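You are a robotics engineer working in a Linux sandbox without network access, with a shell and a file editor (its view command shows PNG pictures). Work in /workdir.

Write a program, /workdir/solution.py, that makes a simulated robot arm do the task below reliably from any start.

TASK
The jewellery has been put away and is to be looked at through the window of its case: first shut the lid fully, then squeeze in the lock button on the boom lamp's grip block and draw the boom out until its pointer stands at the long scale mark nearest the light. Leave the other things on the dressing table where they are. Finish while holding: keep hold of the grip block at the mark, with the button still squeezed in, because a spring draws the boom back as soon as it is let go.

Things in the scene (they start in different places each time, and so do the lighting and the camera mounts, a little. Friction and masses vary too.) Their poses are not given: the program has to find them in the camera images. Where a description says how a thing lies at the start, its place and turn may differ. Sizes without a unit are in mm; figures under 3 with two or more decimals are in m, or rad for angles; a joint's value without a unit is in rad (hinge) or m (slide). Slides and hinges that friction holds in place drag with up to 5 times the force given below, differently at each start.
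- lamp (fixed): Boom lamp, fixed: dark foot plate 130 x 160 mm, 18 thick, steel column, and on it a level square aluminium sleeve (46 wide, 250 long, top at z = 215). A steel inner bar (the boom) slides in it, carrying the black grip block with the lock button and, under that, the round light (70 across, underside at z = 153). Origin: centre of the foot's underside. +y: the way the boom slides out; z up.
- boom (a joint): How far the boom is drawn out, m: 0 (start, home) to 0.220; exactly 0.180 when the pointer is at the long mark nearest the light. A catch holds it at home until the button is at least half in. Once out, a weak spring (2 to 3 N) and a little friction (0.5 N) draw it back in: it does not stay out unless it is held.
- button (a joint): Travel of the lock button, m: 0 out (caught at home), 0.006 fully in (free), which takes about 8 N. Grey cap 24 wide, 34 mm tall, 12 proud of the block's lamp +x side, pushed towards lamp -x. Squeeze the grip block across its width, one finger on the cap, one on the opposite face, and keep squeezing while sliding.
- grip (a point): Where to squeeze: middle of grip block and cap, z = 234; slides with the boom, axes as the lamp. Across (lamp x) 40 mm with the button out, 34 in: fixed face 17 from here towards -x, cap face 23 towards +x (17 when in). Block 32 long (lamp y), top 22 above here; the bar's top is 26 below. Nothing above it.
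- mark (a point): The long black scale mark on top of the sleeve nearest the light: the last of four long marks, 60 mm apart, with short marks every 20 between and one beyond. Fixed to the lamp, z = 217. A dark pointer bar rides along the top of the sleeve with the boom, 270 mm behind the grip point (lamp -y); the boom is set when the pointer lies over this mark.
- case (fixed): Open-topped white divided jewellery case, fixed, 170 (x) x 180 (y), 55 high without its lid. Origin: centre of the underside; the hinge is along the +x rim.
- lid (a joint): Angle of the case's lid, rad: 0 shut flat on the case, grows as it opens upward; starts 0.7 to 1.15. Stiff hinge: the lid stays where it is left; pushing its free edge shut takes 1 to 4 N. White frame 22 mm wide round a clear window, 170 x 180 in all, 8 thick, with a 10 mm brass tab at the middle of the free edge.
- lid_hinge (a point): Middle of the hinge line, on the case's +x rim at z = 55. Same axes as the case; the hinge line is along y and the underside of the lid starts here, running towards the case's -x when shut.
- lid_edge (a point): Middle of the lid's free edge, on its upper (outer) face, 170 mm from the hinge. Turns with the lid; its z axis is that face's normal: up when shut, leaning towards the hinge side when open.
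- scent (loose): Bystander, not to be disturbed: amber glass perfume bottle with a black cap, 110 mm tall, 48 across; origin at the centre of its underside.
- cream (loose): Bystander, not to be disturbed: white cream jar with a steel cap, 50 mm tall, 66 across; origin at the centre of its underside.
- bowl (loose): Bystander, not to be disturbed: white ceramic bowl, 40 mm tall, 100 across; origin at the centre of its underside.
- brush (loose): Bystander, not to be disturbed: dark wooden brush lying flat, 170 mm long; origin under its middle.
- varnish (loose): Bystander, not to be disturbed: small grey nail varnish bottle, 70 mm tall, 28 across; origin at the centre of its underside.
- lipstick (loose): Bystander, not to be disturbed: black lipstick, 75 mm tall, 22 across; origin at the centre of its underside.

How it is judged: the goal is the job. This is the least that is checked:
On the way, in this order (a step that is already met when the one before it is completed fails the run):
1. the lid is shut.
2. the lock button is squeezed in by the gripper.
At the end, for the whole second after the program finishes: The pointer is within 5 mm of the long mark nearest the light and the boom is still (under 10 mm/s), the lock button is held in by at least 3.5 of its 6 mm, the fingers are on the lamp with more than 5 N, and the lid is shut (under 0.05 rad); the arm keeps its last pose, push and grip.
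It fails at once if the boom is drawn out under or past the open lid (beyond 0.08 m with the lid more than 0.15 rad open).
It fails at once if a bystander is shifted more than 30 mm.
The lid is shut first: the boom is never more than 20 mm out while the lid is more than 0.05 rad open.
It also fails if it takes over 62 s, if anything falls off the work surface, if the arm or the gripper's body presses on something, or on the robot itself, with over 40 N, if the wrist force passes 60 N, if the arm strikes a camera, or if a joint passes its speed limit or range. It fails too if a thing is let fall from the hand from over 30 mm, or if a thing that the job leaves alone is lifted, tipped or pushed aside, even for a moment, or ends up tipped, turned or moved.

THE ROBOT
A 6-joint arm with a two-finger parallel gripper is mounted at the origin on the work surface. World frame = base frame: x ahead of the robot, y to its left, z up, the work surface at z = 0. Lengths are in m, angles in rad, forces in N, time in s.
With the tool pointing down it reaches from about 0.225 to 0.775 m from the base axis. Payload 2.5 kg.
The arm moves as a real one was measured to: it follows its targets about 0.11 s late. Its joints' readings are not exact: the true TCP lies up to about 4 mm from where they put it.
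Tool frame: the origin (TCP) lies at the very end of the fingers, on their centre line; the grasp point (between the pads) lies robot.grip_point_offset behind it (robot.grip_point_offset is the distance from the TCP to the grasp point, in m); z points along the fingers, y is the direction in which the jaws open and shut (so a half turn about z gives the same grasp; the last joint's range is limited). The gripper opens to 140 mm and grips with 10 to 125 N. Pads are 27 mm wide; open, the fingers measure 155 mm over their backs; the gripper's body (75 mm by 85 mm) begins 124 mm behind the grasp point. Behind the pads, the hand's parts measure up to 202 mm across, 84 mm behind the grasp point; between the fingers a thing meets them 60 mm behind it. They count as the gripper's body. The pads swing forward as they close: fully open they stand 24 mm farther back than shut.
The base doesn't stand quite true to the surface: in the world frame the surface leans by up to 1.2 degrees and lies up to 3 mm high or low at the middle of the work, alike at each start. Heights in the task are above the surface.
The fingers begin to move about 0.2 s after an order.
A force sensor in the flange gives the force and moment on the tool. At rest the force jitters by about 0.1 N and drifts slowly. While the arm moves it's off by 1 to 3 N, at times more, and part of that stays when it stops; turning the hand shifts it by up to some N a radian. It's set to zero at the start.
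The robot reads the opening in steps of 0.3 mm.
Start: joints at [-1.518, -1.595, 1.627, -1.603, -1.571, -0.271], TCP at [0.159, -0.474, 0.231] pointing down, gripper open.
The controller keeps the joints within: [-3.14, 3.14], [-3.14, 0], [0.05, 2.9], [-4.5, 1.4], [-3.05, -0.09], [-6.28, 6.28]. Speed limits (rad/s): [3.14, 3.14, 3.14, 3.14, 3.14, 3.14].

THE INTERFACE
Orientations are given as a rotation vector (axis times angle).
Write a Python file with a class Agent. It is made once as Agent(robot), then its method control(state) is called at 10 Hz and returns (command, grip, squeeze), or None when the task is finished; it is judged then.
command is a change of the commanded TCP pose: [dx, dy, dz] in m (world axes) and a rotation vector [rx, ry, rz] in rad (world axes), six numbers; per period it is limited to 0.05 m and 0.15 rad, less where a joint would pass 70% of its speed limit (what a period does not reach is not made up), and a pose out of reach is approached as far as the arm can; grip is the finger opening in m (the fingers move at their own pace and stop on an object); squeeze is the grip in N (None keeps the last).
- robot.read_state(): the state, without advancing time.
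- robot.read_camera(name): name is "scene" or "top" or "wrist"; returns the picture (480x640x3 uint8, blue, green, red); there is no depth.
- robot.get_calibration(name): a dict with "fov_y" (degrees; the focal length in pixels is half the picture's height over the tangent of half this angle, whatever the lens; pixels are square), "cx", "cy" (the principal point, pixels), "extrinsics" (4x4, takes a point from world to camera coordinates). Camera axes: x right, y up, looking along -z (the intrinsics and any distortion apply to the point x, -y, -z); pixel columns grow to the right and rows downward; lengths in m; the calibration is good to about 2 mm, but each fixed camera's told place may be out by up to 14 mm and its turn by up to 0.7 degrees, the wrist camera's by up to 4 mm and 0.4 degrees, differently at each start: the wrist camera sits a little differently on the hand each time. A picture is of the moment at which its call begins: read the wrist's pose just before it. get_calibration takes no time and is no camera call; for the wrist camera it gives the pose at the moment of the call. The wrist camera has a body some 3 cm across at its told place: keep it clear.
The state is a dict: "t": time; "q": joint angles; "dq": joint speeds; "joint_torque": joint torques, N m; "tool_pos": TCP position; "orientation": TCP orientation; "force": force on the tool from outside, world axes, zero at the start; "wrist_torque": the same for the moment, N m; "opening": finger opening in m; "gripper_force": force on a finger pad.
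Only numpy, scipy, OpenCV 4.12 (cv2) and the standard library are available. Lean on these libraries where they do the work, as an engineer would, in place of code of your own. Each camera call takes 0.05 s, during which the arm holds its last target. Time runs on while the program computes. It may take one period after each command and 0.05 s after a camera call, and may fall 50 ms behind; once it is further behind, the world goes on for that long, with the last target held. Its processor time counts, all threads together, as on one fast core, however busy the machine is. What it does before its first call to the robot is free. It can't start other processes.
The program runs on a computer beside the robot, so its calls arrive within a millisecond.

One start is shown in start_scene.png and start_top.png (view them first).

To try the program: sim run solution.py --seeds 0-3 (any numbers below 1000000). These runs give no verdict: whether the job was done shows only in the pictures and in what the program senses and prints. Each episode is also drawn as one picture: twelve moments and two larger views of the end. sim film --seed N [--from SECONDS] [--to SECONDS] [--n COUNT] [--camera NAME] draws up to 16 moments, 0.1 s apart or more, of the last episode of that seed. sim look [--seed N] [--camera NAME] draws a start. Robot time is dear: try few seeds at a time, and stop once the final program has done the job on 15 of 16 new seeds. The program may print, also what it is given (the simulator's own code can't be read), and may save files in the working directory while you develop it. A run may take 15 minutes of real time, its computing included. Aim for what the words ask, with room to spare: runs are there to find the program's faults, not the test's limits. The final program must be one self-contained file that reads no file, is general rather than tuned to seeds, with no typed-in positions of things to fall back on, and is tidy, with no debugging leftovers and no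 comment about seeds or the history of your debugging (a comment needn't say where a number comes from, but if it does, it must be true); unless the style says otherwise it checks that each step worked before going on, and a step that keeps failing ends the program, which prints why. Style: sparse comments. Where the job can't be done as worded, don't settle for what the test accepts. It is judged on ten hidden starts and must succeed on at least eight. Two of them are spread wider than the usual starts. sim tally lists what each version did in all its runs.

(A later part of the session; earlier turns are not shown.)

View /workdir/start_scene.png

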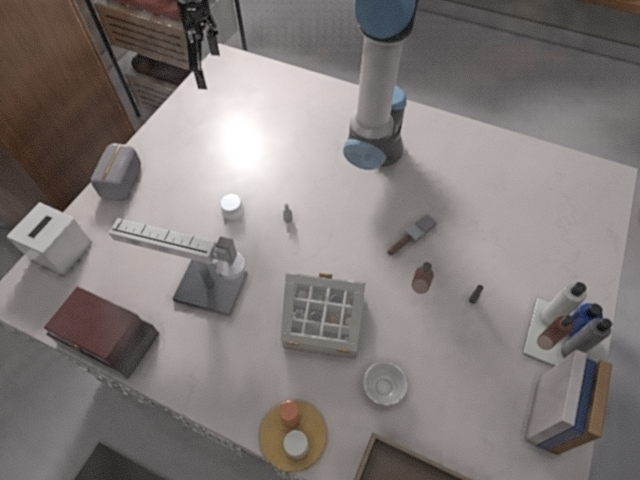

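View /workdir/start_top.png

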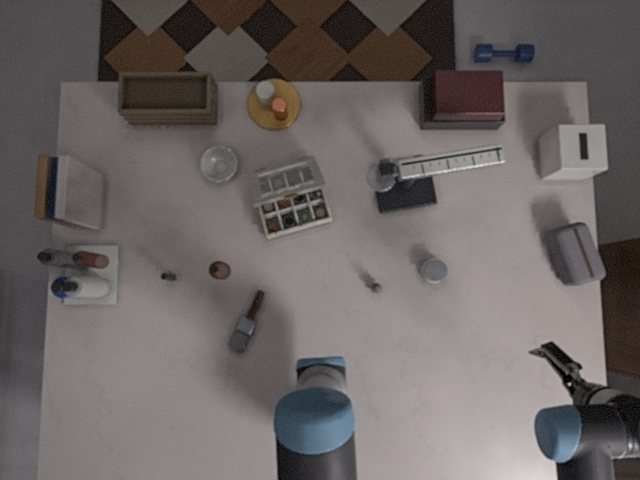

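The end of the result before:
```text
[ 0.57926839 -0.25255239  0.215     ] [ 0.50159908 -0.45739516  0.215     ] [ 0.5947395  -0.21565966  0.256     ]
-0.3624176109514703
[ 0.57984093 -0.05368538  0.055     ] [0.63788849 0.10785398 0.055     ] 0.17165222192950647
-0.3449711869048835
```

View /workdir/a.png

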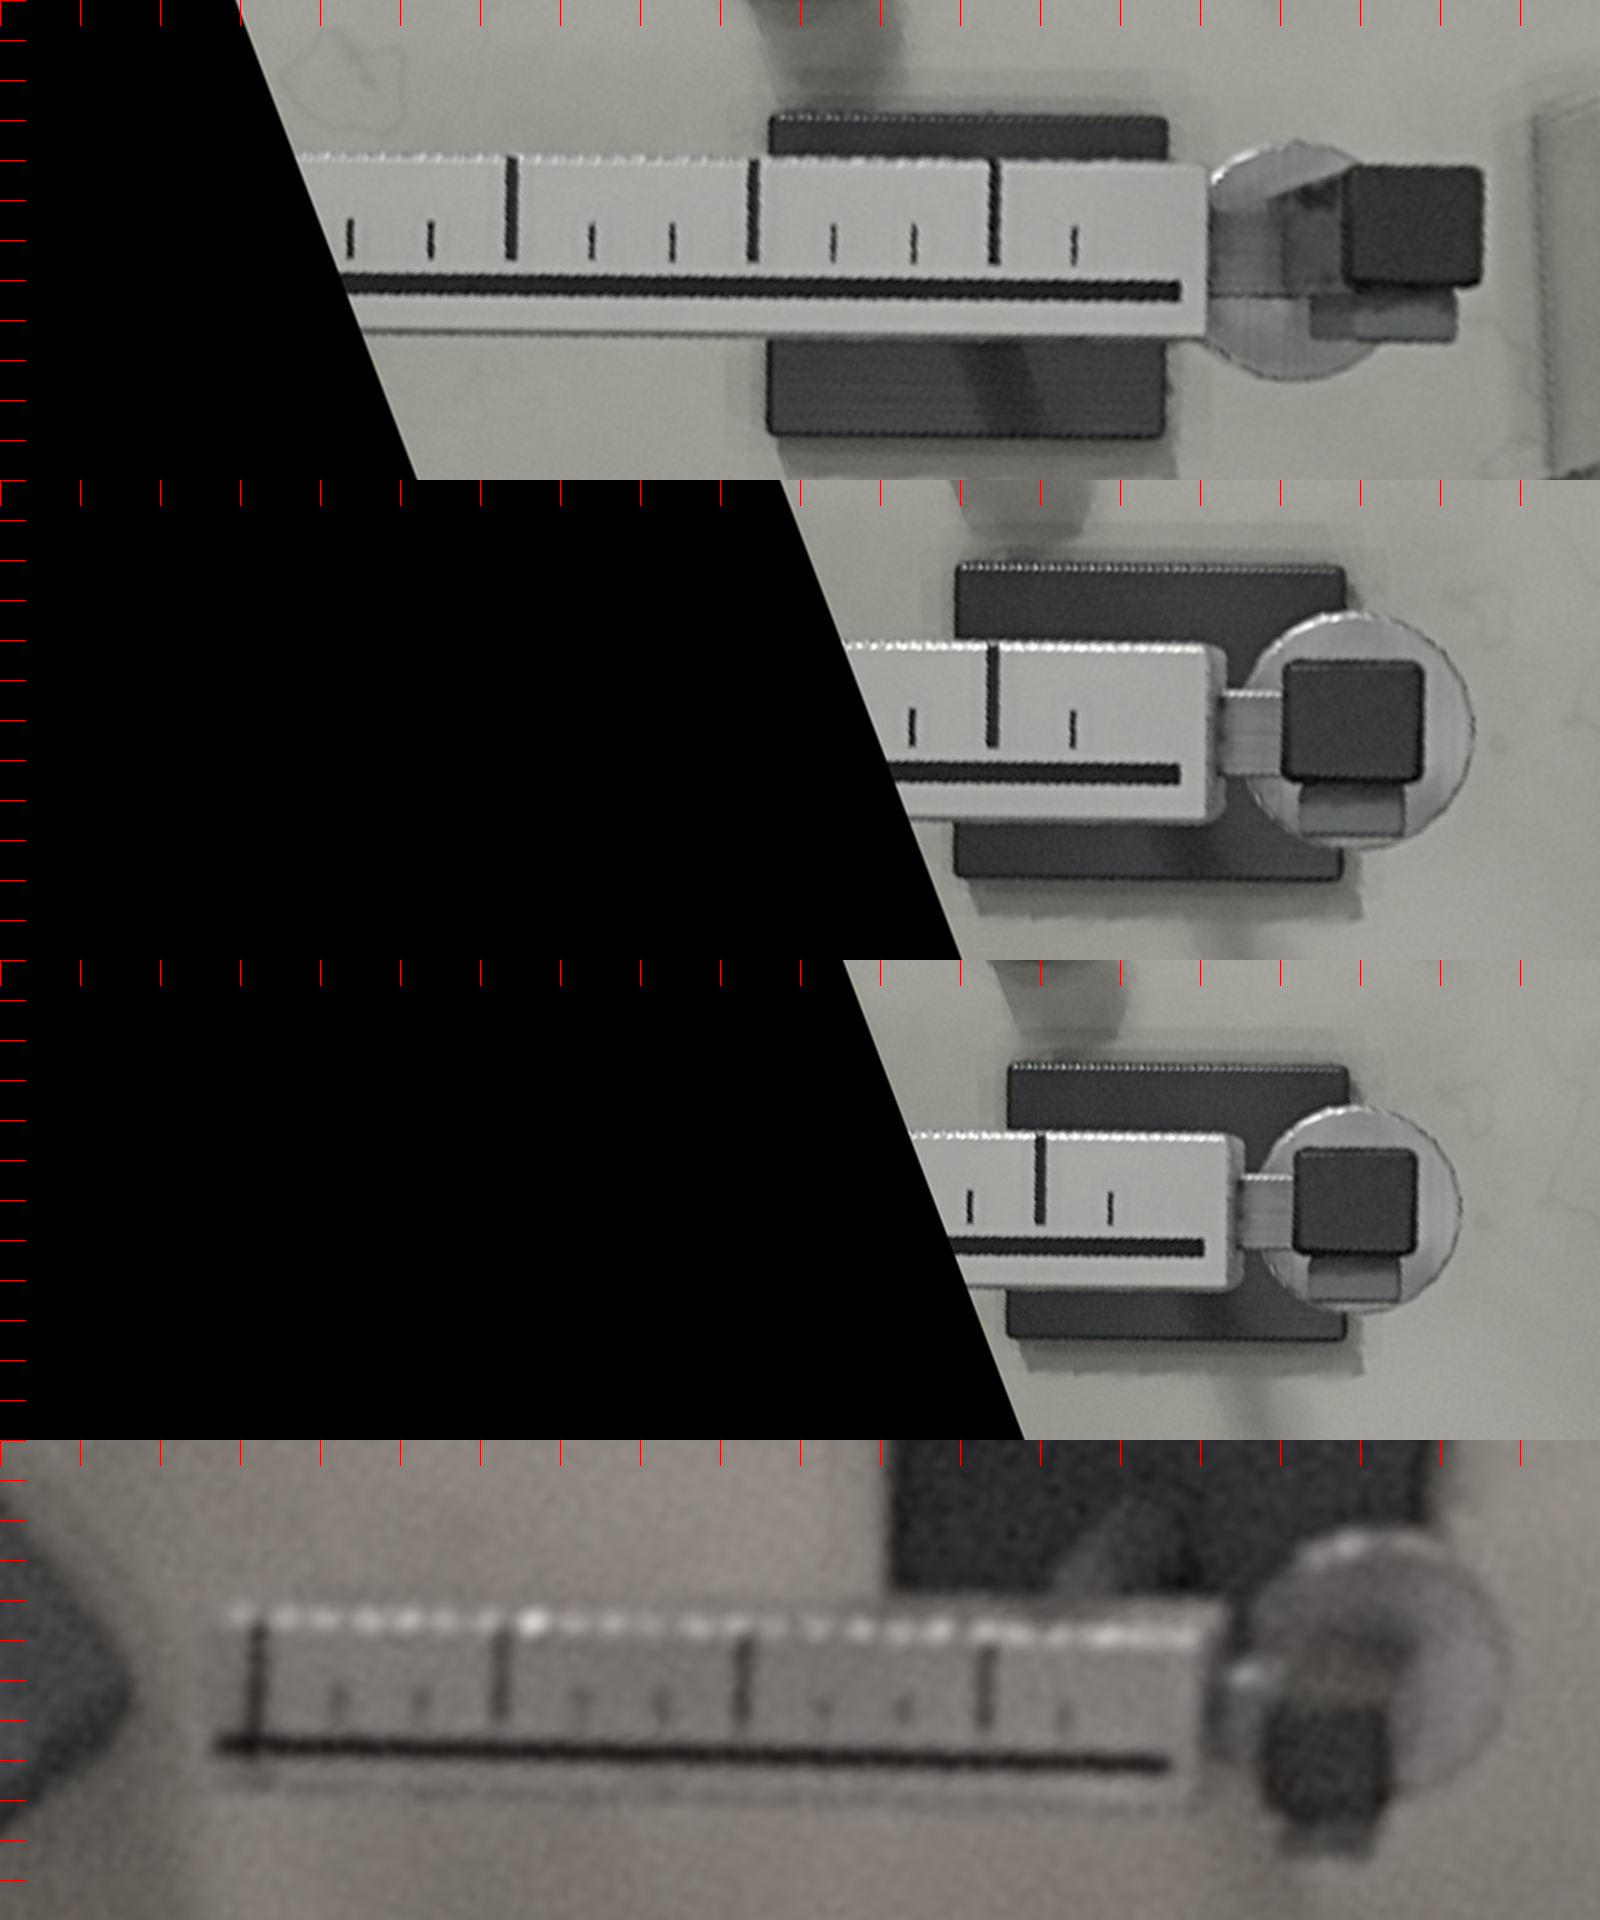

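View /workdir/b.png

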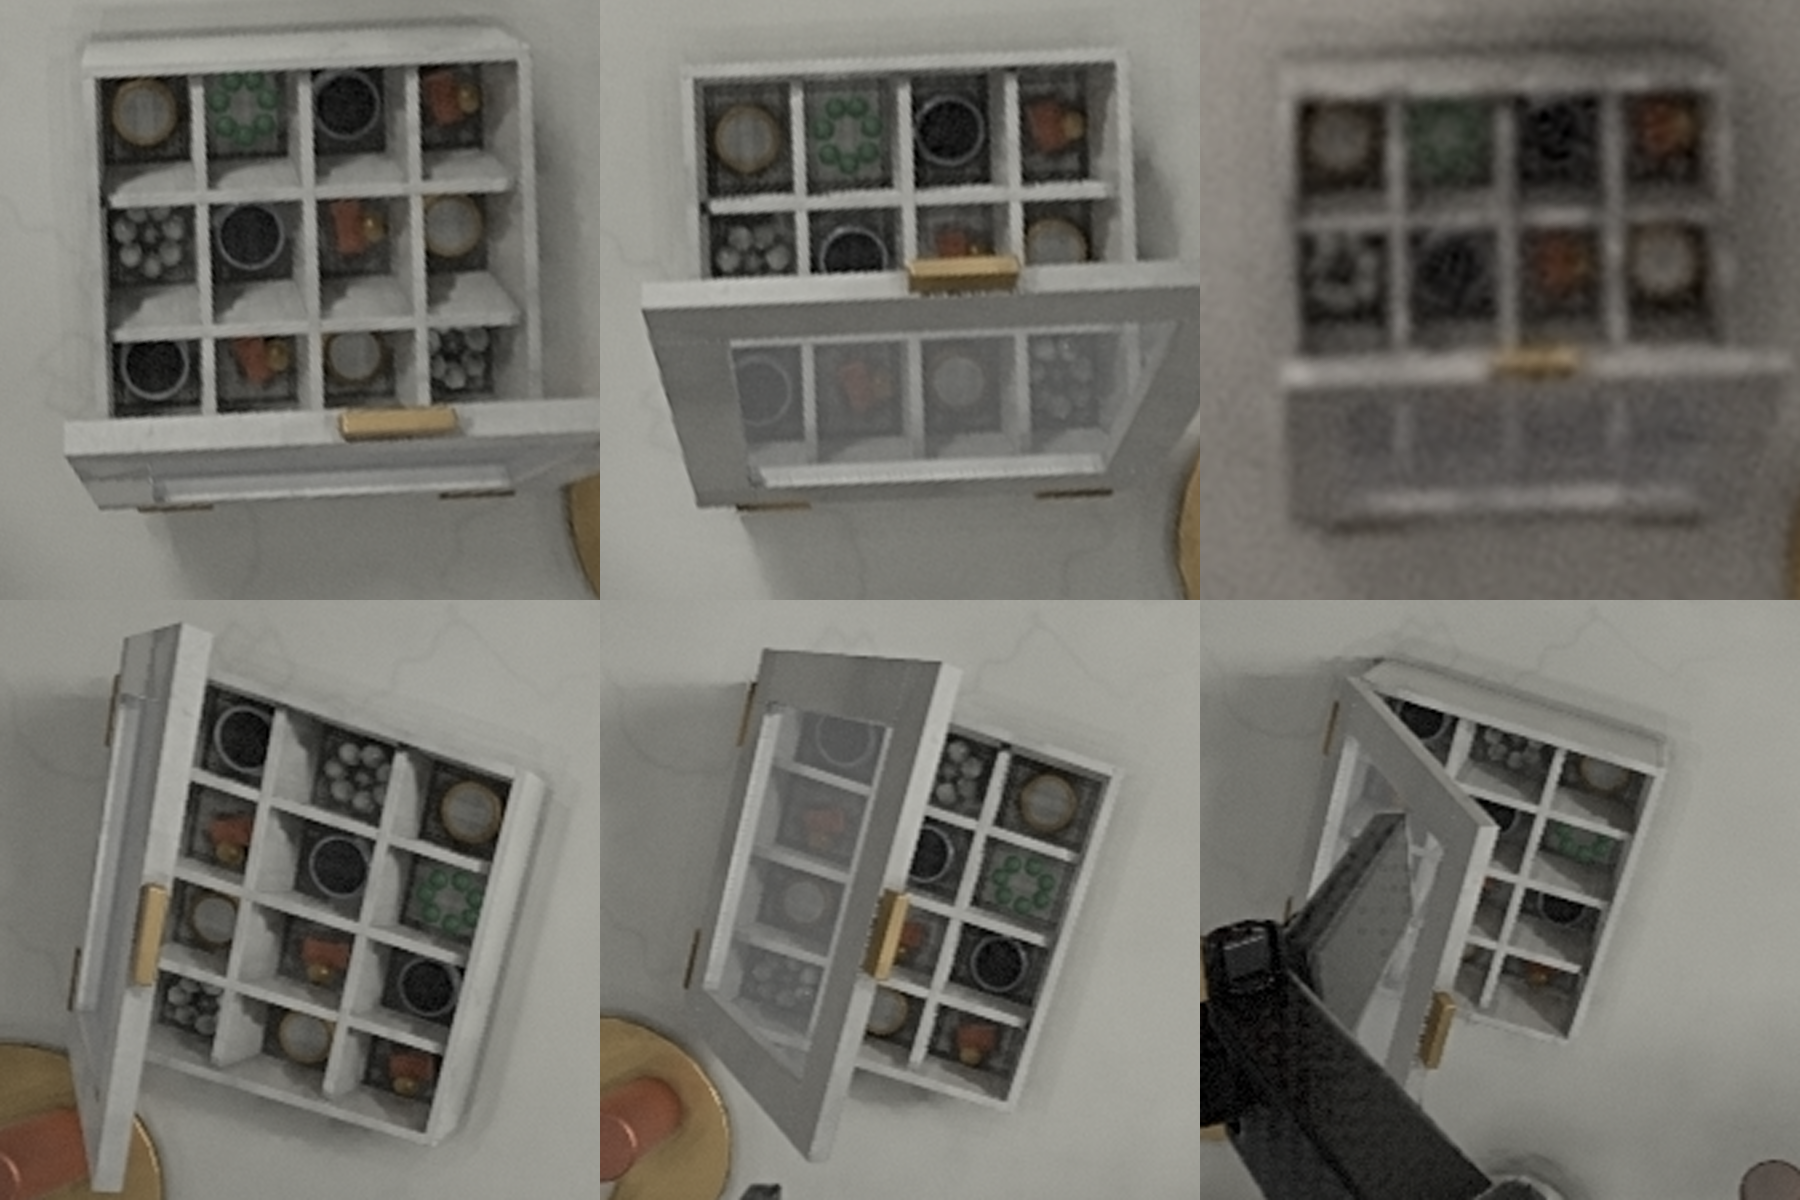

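```bash
cd /workdir; cat > vis.py <<'E'
"""Shut the jewellery case's lid, then unlock the lamp's boom and hold it out at the mark."""
import cv2
import numpy as np
from scipy.optimize import minimize
from scipy.spatial.transform import Rotation

UP = np.array([0.0, 0.0, 1.0])

# Lamp frame: the lamp's axes, origin on the surface under the grip point with the boom at home.
SCALE_Z = 0.216
GRIP_Z = 0.234
MARK_Y = -0.090
POINTER_Y = -0.270
TRAVEL = MARK_Y - POINTER_Y
HELD_WIDTH = 0.034

# Case frame: origin at the centre of the underside.
HINGE = np.array([0.085, 0.0, 0.055])
LID_THICKNESS = 0.008
TAB_RADIUS = 0.175
PUSH_RADIUS = 0.160


class Failure(Exception):
    pass


class Frame:
    """An upright frame standing on the surface."""

    def __init__(self, x, y, z, yaw):
        self.origin = np.array([x, y, z])
        self.yaw = yaw
        c, s = np.cos(yaw), np.sin(yaw)
        self.axes = np.array([[c, -s, 0], [s, c, 0], [0, 0, 1]])

    def world(self, points):
        return self.origin + np.asarray(points) @ self.axes.T

    def local(self, points):
        return (np.asarray(points) - self.origin) @ self.axes


class View:
    """A picture and its projection."""

    def __init__(self, image, calibration):
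        self.image = image.astype(np.float32)
        self.grey = cv2.cvtColor(self.image, cv2.COLOR_BGR2GRAY)
        f = image.shape[0] / 2 / np.tan(np.radians(calibration["fov_y"]) / 2)
        lens = np.array([[f, 0, calibration["cx"]], [0, f, calibration["cy"]], [0, 0, 1]])
        self.projection = lens @ np.diag([1, -1, -1]) @ np.asarray(calibration["extrinsics"])[:3]

    def resample(self, image, corner, row_step, column_step, shape):
        """Sample an image of this view on a flat grid of world points."""
        grid = np.vstack([np.column_stack([column_step, row_step, corner]), [0, 0, 1]])
        return cv2.warpPerspective(image, self.projection @ grid, (shape[1], shape[0]),
                                   flags=cv2.INTER_LINEAR | cv2.WARP_INVERSE_MAP,
                                   borderMode=cv2.BORDER_REPLICATE)

    def plan(self, image, frame, corner, step, shape):
        """A level patch seen from above: rows along the frame's x, columns along its y."""
        return self.resample(image, frame.world(corner), step * frame.axes[:, 0],
                             step * frame.axes[:, 1], shape)


class Pattern:
    """A level pattern of dark rectangles (x0, x1, y0, y1) by which a thing is recognised."""

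    def __init__(self, bounds, z, rectangles, step, prepare):
        self.corner = np.array([bounds[0], bounds[2], z])
        self.step = step
        self.prepare = prepare
        xs, ys = np.arange(*bounds[:2], step), np.arange(*bounds[2:], step)

        def cover(centres, low, high):
            return np.clip((np.minimum(centres + step / 2, high)
                            - np.maximum(centres - step / 2, low)) / step, 0, 1)

        dark = np.max([np.outer(cover(xs, *r[:2]), cover(ys, *r[2:])) for r in rectangles], axis=0)
        self.template = cv2.GaussianBlur(1 - dark.astype(np.float32), (0, 0), 0.8)

    def search(self, view, centre, radius, yaws):
        """The best match within a radius of a place, and its correlation."""
        image = self.prepare(view.grey)
        margin = int(radius / self.step)
        shift = np.array([1, 1, 0]) * margin * self.step
        shape = np.add(self.template.shape, 2 * margin)
        matches = []
        for yaw in yaws:
            frame = Frame(*centre, yaw)
            plan = view.plan(image, frame, self.corner - shift, self.step, shape)
            _, score, _, (column, row) = cv2.minMaxLoc(
                cv2.matchTemplate(plan, self.template, cv2.TM_CCOEFF_NORMED))
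            matches.append((Frame(*frame.world(np.array([row, column, 0]) * self.step - shift), yaw), score))
        return max(matches, key=lambda match: match[1])

    def refine(self, views, start, fit_height):
        images = [self.prepare(view.grey) for view in views]
        template = (self.template - self.template.mean()) / self.template.std()
        units = np.array([0.001, 0.001, 0.002 * fit_height, 0.005])

        def frame(p):
            return Frame(*(np.r_[start.origin, start.yaw] + p * units))

        def cost(p):
            plans = [view.plan(image, frame(p), self.corner, self.step, template.shape)
                     for view, image in zip(views, images)]
            return -np.mean([(plan * template).mean() / (plan.std() + 1e-6) for plan in plans])

        best = minimize(cost, np.zeros(4), method="Nelder-Mead",
                        options=dict(initial_simplex=np.vstack([np.zeros(4), 1.5 * np.eye(4)]),
                                     xatol=0.05, fatol=1e-4, maxfev=400))
        return frame(best.x), -best.fun


def against_background(grey, size):
    """Brightness as a share of the local background, which leaves only small dark features."""
    kernel = cv2.getStructuringElement(cv2.MORPH_ELLIPSE, (size, size))
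    return grey / (cv2.morphologyEx(grey, cv2.MORPH_CLOSE, kernel) + 10)


def scale_pattern(step, size):
    slot = (0.0075, 0.0125, -0.279, -0.043)
    long_marks = [(-0.022, 0.004, y - 0.0015, y + 0.0015) for y in MARK_Y - 0.06 * np.arange(4)]
    short_marks = [(-0.006, 0.004, y - 0.0008, y + 0.0008) for y in MARK_Y - 0.02 * np.arange(-1, 9)]
    return Pattern((-0.020, 0.020, -0.286, -0.036), SCALE_Z, [slot] + long_marks + short_marks, step,
                   lambda grey: against_background(grey, size))


def tray_pattern(step, size):
    """The front row of compartments, which the open lid never hides."""
    cells = [(-0.080, -0.030, y - 0.019, y + 0.019) for y in 0.0435 * np.arange(-1.5, 2)]
    return Pattern((-0.115, -0.024, -0.120, 0.120), HINGE[2], cells, step,
                   lambda grey: against_background(grey, size))


def lid_point(angle, radius, height):
    """A point of the lid in the case frame, by distance from the hinge and height over the underside."""
    c, s = np.cos(angle), np.sin(angle)
    return HINGE + radius * np.array([-c, 0, s]) + height * np.array([s, 0, c])


def find_lid_angle(view, case):
    """The angle at which the tab looks most like brass against the white edge beside it."""
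    blue, green, red = cv2.split(view.image)
    brass = (np.minimum(green, red) - blue) / (green + blue + 20)
    angles = np.arange(-0.2, 1.4, 0.005)
    step = 0.002 * case.axes[:, 1]
    scores = []
    for angle in angles:
        centre = case.world(lid_point(angle, TAB_RADIUS, LID_THICKNESS / 2))
        line = view.resample(brass, centre - 20 * step, case.axes[:, 0], step, (1, 41))[0]
        scores.append(line[14:27].mean() - max(line[:9].mean(), line[32:].mean()))
    scores = np.array(scores)
    runs, _ = label(scores > 0.6 * scores.max())
    peak = runs == runs[scores.argmax()]
    return angles[peak].mean(), scores.max()
E
sed -i 's/^from scipy.optimize/from scipy.ndimage import label\nfrom scipy.optimize/' vis.py
cat > t1.py <<'E'
from vis import *
import pickle,time,u
D=pickle.load(open('d/p_318285.pk','rb'))
out=[]
def draw(im,k,L,C,a):
    for F,pts in [(L,[(-.023,-.285,.215),(.023,-.285,.215),(.023,-.035,.215),(-.023,-.035,.215)]),(L,[(-.017,-.016,.256),(.011,-.016,.256),(.011,.016,.256),(-.017,.016,.256)]),(C,[(-.085,-.09,.055),(.085,-.09,.055),(.085,.09,.055),(-.085,.09,.055)]),(C,[lid_point(a,r,.008)+[0,y,0] for r,y in [(0,-.09),(0,.09),(.17,.09),(.17,-.09)]])]:
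        cv2.polylines(im,[(u.proj(k,F.world(pts))*16).astype('i4')],True,(0,0,255),1,cv2.LINE_AA,4)
    return im
if __name__=='__main__':
  for f in [f'pics/look_{i}.png' for i in range(1,13)]+['start_top.png']:
    im=cv2.imread(f);v=View(im,D[0][2]);t=time.process_time()
    yaws=np.radians(np.arange(-75,76,2.))
    L,s=scale_pattern(.003,7).search(v,(.55,0,0),.5,yaws)
    C,s2=tray_pattern(.004,25).search(v,(.55,0,0),.5,yaws[::2])
    a,s3=find_lid_angle(v,C)
    print(L.origin.round(3),round(L.yaw,2),round(s,2),C.origin.round(3),round(C.yaw,2),round(s2,2),round(a,2),s3.round(2),L.local(C.origin).round(3),round(time.process_time()-t,2))
    out.append(cv2.resize(draw(im,D[0][2],L,C,a)[90:300,230:630],None,fx=1.5,fy=1.5))
    if len(out)==1: L0,C0=L,C
  cv2.imwrite('a.png',np.vstack([np.hstack(out[i:i+3]) for i in range(0,12,3)]))
  V=[View(d[1],d[2]) for d in D]
  for i in (4,5):
    t=time.process_time();P=tray_pattern(.0015,45)
    C,s=P.search(V[i],C0.origin,.04,C0.yaw+np.radians(np.arange(-8,9,2)));C,s2=P.refine([V[i]],C,False)
    print(C.origin,C.yaw,s,s2,find_lid_angle(V[i],C),time.process_time()-t)
  t=time.process_time();P=scale_pattern(.001,11)
  L,s=P.search(V[2],L0.origin,.04,L0.yaw+np.radians(np.arange(-4,5,1)));L,s2=P.refine([V[2]],L,True);print(L.origin,L.yaw,s,s2,time.process_time()-t)
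  a=find_lid_angle(V[5],C)[0]
  cv2.imwrite('b.png',np.vstack([np.hstack([draw(D[i][1],D[i][2],L,C,a) for i in r]) for r in [(2,3),(4,5)]]))
E
python3 t1.py
```

View /workdir/a.png

View /workdir/b.png

```text
[ 0.607 -0.226  0.   ] -0.4 0.88 [0.699 0.001 0.   ] -0.26 0.83 0.98 0.11 [-0.004  0.246  0.   ] 0.32
[ 0.631 -0.096  0.   ] 0.51 0.87 [ 0.675 -0.159  0.   ] 0.51 0.85 1.14 0.01 [ 0.008 -0.077  0.   ] 0.29
[ 0.595 -0.151  0.   ] -0.02 0.85 [0.6   0.078 0.   ] -0.12 0.83 0.83 0.13 [0.001 0.229 0.   ] 0.28
[ 0.556 -0.237  0.   ] -0.3 0.88 [ 0.602 -0.022  0.   ] -0.33 0.82 1.03 0.1 [-0.019  0.219  0.   ] 0.27
[ 0.586 -0.191  0.   ] 0.02 0.92 [0.583 0.022 0.   ] -0.05 0.84 1.11 0.1 [0.001 0.214 0.   ] 0.29
[ 0.59  -0.221  0.   ] 0.02 0.9 [ 0.573 -0.009  0.   ] -0.19 0.85 0.75 0.11 [-0.013  0.213  0.   ] 0.28
[ 0.576 -0.287  0.   ] 0.12 0.86 [ 0.601 -0.348  0.   ] 0.16 0.88 1.03 0.0 [ 0.017 -0.064  0.   ] 0.29
[ 0.549 -0.255  0.   ] -0.02 0.91 [ 0.539 -0.017  0.   ] 0.09 0.88 1.11 0.12 [-0.013  0.238  0.   ] 0.3
[ 0.584 -0.094  0.   ] -0.02 0.85 [0.601 0.126 0.   ] -0.05 0.85 0.78 0.12 [0.012 0.219 0.   ] 0.3
[ 0.607 -0.202  0.   ] 0.33 0.84 [ 0.639 -0.266  0.   ] 0.37 0.87 1.07 0.01 [ 0.01 -0.07  0.  ] 0.29
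[ 0.582 -0.249  0.   ] -0.33 0.82 [ 0.654 -0.061  0.   ] -0.26 0.83 0.89 0.12 [0.007 0.201 0.   ] 0.3
[ 0.58  -0.302  0.   ] -0.19 0.86 [ 0.606 -0.069  0.   ] -0.26 0.82 1.12 0.13 [-0.019  0.234  0.   ] 0.3
[ 0.633 -0.123  0.   ] 0.16 0.91 [0.604 0.096 0.   ] 0.3 0.85 0.9 0.11 [0.006 0.221 0.   ] 0.29
[0.69159892 0.0016928  0.        ] -0.3014490003123794 0.9236137866973877 0.925114095211029 (np.float64(0.9750000000000011), np.float32(0.19873723)) 0.11807187700000021
[0.68919899 0.00266568 0.        ] -0.3021284720195737 0.8304698467254639 0.8316340446472168 (np.float64(0.9700000000000012), np.float32(0.1256347)) 0.11461298299999978
[ 0.59699562 -0.21846195  0.00141701] -0.3709674179378024 0.8712882399559021 0.8879210352897644 0.029942804000000045
```

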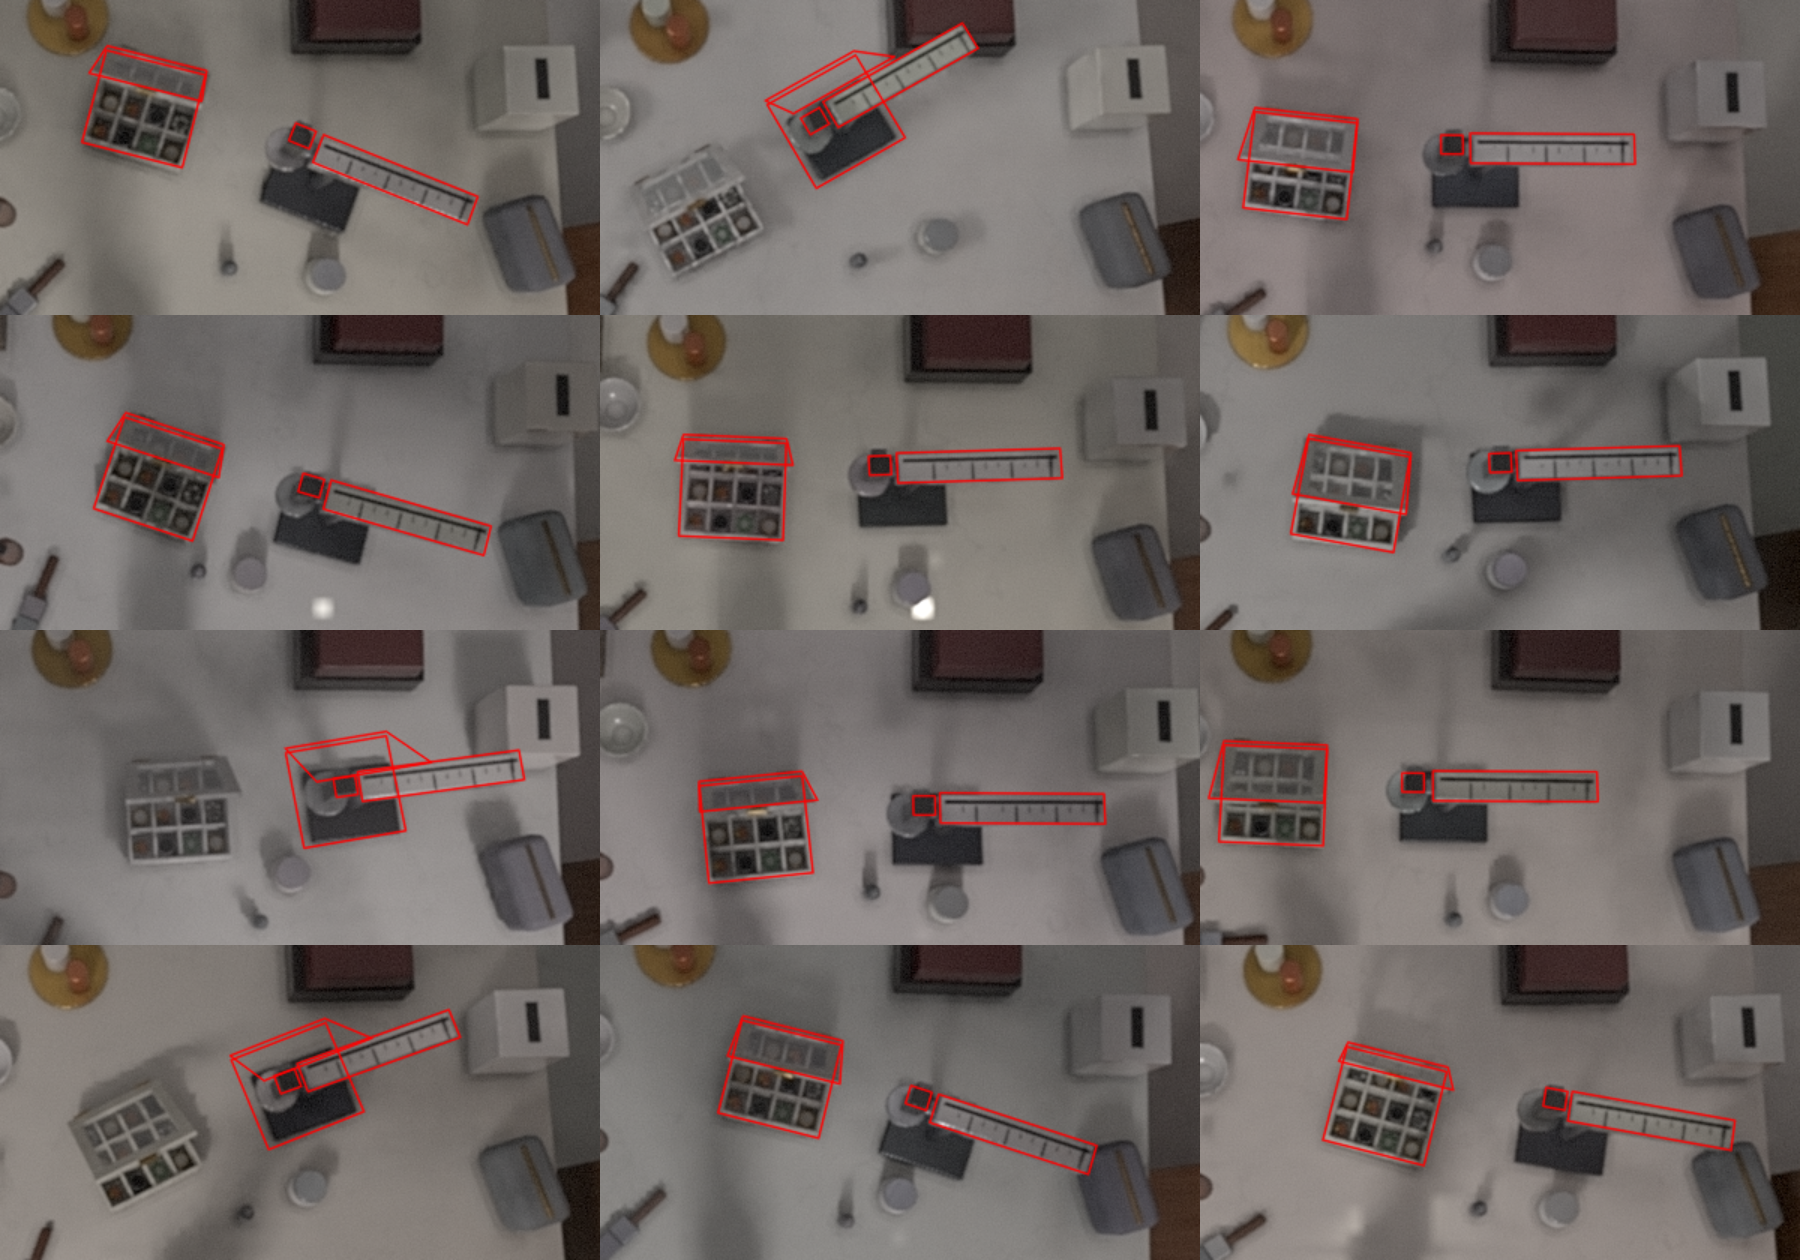

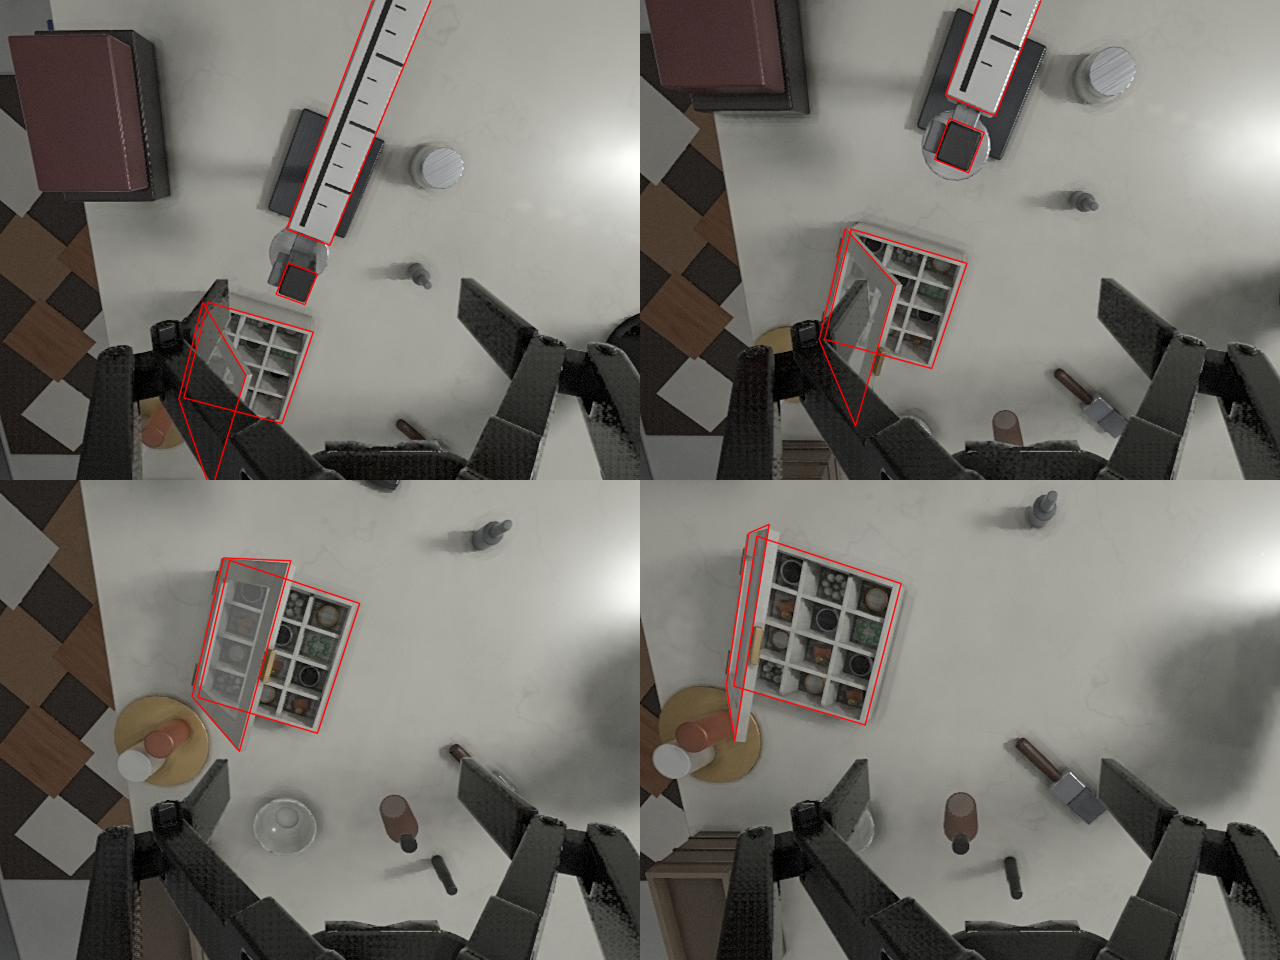

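```bash
cd /workdir; cat > mot.py <<'E'


def hand_down(frame, lean=0.0):
    """Fingers down, jaws along the frame's x, camera on its -y side; lean turns the fingers towards +x."""
    down = Rotation.from_matrix([[0, -1, 0], [-1, 0, 0], [0, 0, -1]])
    return Rotation.from_matrix(frame.axes) * Rotation.from_euler("y", -lean) * down


def beyond(value, band):
    return value - np.clip(value, -band, band)


class Agent:
    """The steps are generators that yield one pose change per control period."""

    def __init__(self, robot):
        self.robot = robot
        self.state = robot.read_state()
        self.position = np.array(self.state["tool_pos"])
        self.rotation = Rotation.from_rotvec(self.state["orientation"])
        self.opening = 0.0
        self.squeeze = 60.0
        self.steps = self.job()

    def control(self, state):
        self.state = state
        try:
            return next(self.steps), self.opening, self.squeeze
        except StopIteration:
            print("Done: the lid is shut and the boom is held at the mark.")
        except Failure as failure:
            print(f"Stopped: {failure}.")
        return None

    def job(self):
        lamp, case = yield from self.survey()
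        case, angle = yield from self.measure_case(case)
        yield from self.shut_lid(case, angle)
        lamp = yield from self.measure_lamp(lamp)
        yield from self.take_grip(lamp)
        yield from self.draw_boom(lamp)

    # Motion and sensing

    def step(self, position, rotation=None):
        rotation = self.rotation if rotation is None else rotation
        change = np.r_[position - self.position, (rotation * self.rotation.inv()).as_rotvec()]
        self.position, self.rotation = position, rotation
        return change

    def wait(self, periods):
        for _ in range(periods):
            yield np.zeros(6)

    def move(self, position, rotation=None, speed=0.35, settle=0):
        start, start_rotation = self.position, self.rotation
        turn = np.zeros(3) if rotation is None else (rotation * start_rotation.inv()).as_rotvec()
        duration = 1.5 * max(np.linalg.norm(position - start) / speed, np.linalg.norm(turn), 0.3)
        force = self.state["force"]
        for u in np.linspace(0, 1, int(duration / PERIOD) + 2)[1:]:
            if np.linalg.norm(self.state["force"] - force) > BUMP_FORCE and u > 0.3 and self.state["force"] @ (position - start) < 0:
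                raise Failure("the hand met something on its way")
            share = u * u * (3 - 2 * u)
            yield self.step(start + share * (position - start), Rotation.from_rotvec(share * turn) * start_rotation)
        yield from self.wait(settle)

    def look(self, camera):
        calibration = self.robot.get_calibration(camera)
        return View(self.robot.read_camera(camera), calibration)

    def survey(self):
        """Rough places of the lamp, and of the case that its boom points at, from the top camera."""
        yaws = np.radians(np.arange(-80, 81, 2))
        for _ in range(TRIES):
            view = self.look("top")
            below = view.ground(SCALE_Z)
            lamp, lamp_score = scale_pattern(0.003, 7).search(view, below, 0.6, yaws)
            case, case_score = tray_pattern(0.004, 25).search(view, lamp.world([0, 0.26, 0]), 0.14, yaws)
            log('survey', lamp.origin, lamp.yaw, lamp_score, case.origin, case.yaw, case_score)
            if min(lamp_score, case_score) > MIN_MATCH:
                return lamp, case
            yield from self.wait(3)
        raise Failure("the top camera does not show the lamp and the case")

    # The lid

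    def measure_case(self, rough):
        pattern = tray_pattern(0.0015, 45)
        yield from self.move(self.position + UP * (CLEAR_Z - self.position[2]))
        for back in (0.11, 0.14, 0.08):
            yield from self.move(rough.world([-back, 0.085, CLEAR_Z]), hand_down(rough), settle=4)
            view = self.look("wrist")
            case, _ = pattern.search(view, rough.origin, 0.07, rough.yaw + np.radians(np.arange(-12, 13, 2)))
            case, score = pattern.refine([view], case, fit_height=False)
            angle, contrast = find_lid_angle(view, case)
            log('case', case.origin, case.yaw, score, angle, contrast)
            if score > MIN_MATCH and contrast > MIN_BRASS:
                return case, angle
        raise Failure("the wrist camera does not show the case and its lid")

    def shut_lid(self, case, angle):
        for _ in range(TRIES):
            stopped_at = yield from self.push_lid(case, angle)
            yield from self.move(self.position + 0.03 * UP)
            yield from self.move(case.world([-0.2, 0.06, 0.2]), hand_down(case), settle=4)
            angle, contrast = find_lid_angle(self.look("wrist"), case)
            log('lid', stopped_at, angle, contrast)
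            yield from self.move(self.position + UP * (CLEAR_Z - self.position[2]))
            if abs(stopped_at) < 0.06 and contrast > MIN_BRASS and angle < 0.08:
                return
        raise Failure("the lid does not shut")

    def push_lid(self, case, angle):
        """Push the lid's frame along its arc up to the stop; returns the arc's angle there."""
        def tip(a):
            return case.world(lid_point(a, PUSH_RADIUS, LID_THICKNESS) + [FINGER_THICKNESS, 0, 0])

        angle += 0.17
        lean = np.clip((np.hypot(*tip(angle)[:2]) - 0.73) / 0.3, 0, 0.25)
        yield from self.move(tip(angle) + 0.045 * UP, hand_down(case, lean))
        yield from self.move(tip(angle), speed=0.15, settle=3)
        zero = self.state["force"]
        drags = []
        while angle > -0.1:
            normal = case.axes @ [np.sin(angle), 0, np.cos(angle)]
            push = (self.state["force"] - zero) @ normal
            if angle > 0.08:
                drags.append(push)
            if push > MAX_PUSH or (angle <= 0.08 and push > np.median(drags[-8:]) + STOP_FORCE):
                break
            angle -= np.clip(0.2 * (angle - 0.05), 0.003, 0.04)
            yield self.step(tip(angle))
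        log('drag', np.median(drags[-8:]), lean)
        return angle

    # The boom

    def measure_lamp(self, rough):
        pattern = scale_pattern(0.001, 11)
        self.opening = 0.070
        for shift in (0.0, 0.02, -0.02):
            views = []
            for x, y in ((-0.06, -0.085), (0.0, -0.10)):
                yield from self.move(rough.world([x + shift, y, CLEAR_Z]), hand_down(rough), settle=4)
                views.append(self.look("wrist"))
            lamp, _ = pattern.search(views[-1], rough.origin, 0.045, rough.yaw + np.radians(np.arange(-5, 6)))
            lamp, score = pattern.refine(views, lamp, fit_height=True)
            log('lamp', lamp.origin, lamp.yaw, score)
            if score > MIN_MATCH and abs(lamp.origin[2]) < 0.02:
                return lamp
        raise Failure("the wrist camera does not show the lamp's scale")

    def give_way(self, lamp):
        """A small shift across the boom that eases the force between the hand and the lamp."""
        force = (self.state["force"] - self.zero) @ lamp.axes
        return lamp.axes @ np.clip(GIVE * beyond(force, 1.5) * [1, 0, 1], -0.001, 0.001)

    def take_grip(self, lamp):
        grip = lamp.world([0, 0, GRIP_Z - self.robot.grip_point_offset])
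        yield from self.move(grip + 0.07 * UP, hand_down(lamp))
        yield from self.move(grip, speed=0.12, settle=4)
        self.look('wrist')
        self.zero = self.state["force"]
        self.squeeze = 40.0
        for opening in np.r_[np.arange(0.056, 0.026, -0.001), np.full(12, 0.02)]:
            self.opening = opening
            yield self.step(self.position + self.give_way(lamp))
        log('grip', self.state['opening'], self.state['gripper_force'], lamp.local(self.position))
        self.look('wrist');self.look('top');self.look('scene')

    def draw_boom(self, lamp):
        along = lamp.axes[:, 1]
        shares = np.linspace(0, 1, 61)
        for advance in np.diff(TRAVEL * shares ** 2 * (3 - 2 * shares)):
            if np.linalg.norm(self.state["force"] - self.zero) > 35:
                raise Failure("the boom is stuck")
            yield self.step(self.position + advance * along + self.give_way(lamp))
        for _ in range(8):
            yield self.step(self.position + self.give_way(lamp))
        log('end', self.state['opening'], self.state['gripper_force'], lamp.local(self.position))
        self.look('wrist');self.look('top');self.look('scene')
E
python3 - <<'E'
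s=open('vis.py').read()
s=s.replace('''PUSH_RADIUS = 0.160
''','''PUSH_RADIUS = 0.160

PERIOD = 0.1
TRIES = 3
CLEAR_Z = 0.295
FINGER_THICKNESS = 0.0075
MIN_MATCH = 0.6
MIN_BRASS = 0.04
BUMP_FORCE = 20.0
STOP_FORCE = 8.0
MAX_PUSH = 35.0
GIVE = 3e-5  # m per N and period
''')
s=s.replace('''    def resample(''','''    def ground(self, z):
        """The place on the surface under what the middle of the picture shows at a height."""
        middle = [self.grey.shape[1] / 2, self.grey.shape[0] / 2, 1]
        x, y, w = np.linalg.solve(self.projection @ [[1, 0, 0], [0, 1, 0], [0, 0, z], [0, 0, 1]], middle)
        return np.array([x / w, y / w, 0])

    def resample(''',1)
open('solution.py','w').write(s+open('mot.py').read())
E
cat > hook.py <<'E'

import pickle as _pk, time as _t
np.set_printoptions(precision=4,suppress=True,linewidth=200)
_A=Agent
def log(*a): print(round(_S.state['t'],1),*[round(float(x),4) if isinstance(x,(float,np.floating)) else x for x in a]); _S.L['log'].append((_S.state['t'],a))
class Agent(_A):
    def __init__(s,r):
        global _S; _S=s; s.L=dict(img=[],st=[],log=[]); super().__init__(r)
    def look(s,c):
        k=s.robot.get_calibration(c); im=s.robot.read_camera(c); s.L['img'].append((c,im,k,s.state)); return View(im,k)
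    def control(s,st):
        r=super().control(st); s.L['st'].append((st,s.position,s.opening))
        if r is None:
            n='d/r_%d.pk'%(abs(s.L['img'][0][2]['extrinsics'][0,3])*1e7); print(n); _pk.dump(s.L,open(n,'wb'))
        return r
E
cat > pl.py <<'E'
import pickle,sys,numpy as np
L=pickle.load(open(sys.argv[1],'rb'));np.set_printoptions(precision=1,suppress=True,linewidth=200)
for st,p,o in L['st']:
    if float(sys.argv[2])<=st['t']<=float(sys.argv[3]): print('%.1f'%st['t'],st['tool_pos']*1e3,(p-st['tool_pos'])*1e3,st['force'],'%.1f %.1f %.1f'%(o*1e3,st['opening']*1e3,st['gripper_force']))
E
cat solution.py hook.py > dev.py; sim run dev.py --seeds 0
```

```text
seed 0: ran (32.57 s, 0.47 s of it while the program computed)
  peaks (forces smoothed over 0.04 s; joint_speed as a share of its limit): {'wrist_N': 18.92, 'joint_speed': 0.36}
  printed:
    0.0 survey [ 0.6036 -0.2241  0.    ] -0.384 0.9204 [ 0.6987 -0.0033  0.    ] -0.3142 0.8421
    4.5 case [0.6924 0.0021 0.    ] -0.3007 0.9085 0.9775 0.1861
    12.7 drag 5.7002 0.0
    14.4 lid -0.0248 0.0125 0.1357
    18.1 lamp [ 0.5978 -0.2188  0.0026] -0.3707 0.9641
    24.2 grip 0.0325 38.9457 [ 0.0006 -0.      0.2163]
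    31.1 end 0.0325 39.4854 [0.0016 0.18   0.2147]
    Done: the lid is shut and the boom is held at the mark.
    d/r_291591.pk
seed 0 drawn, picture: /workdir/pics/film_5_0.png
1 run
```

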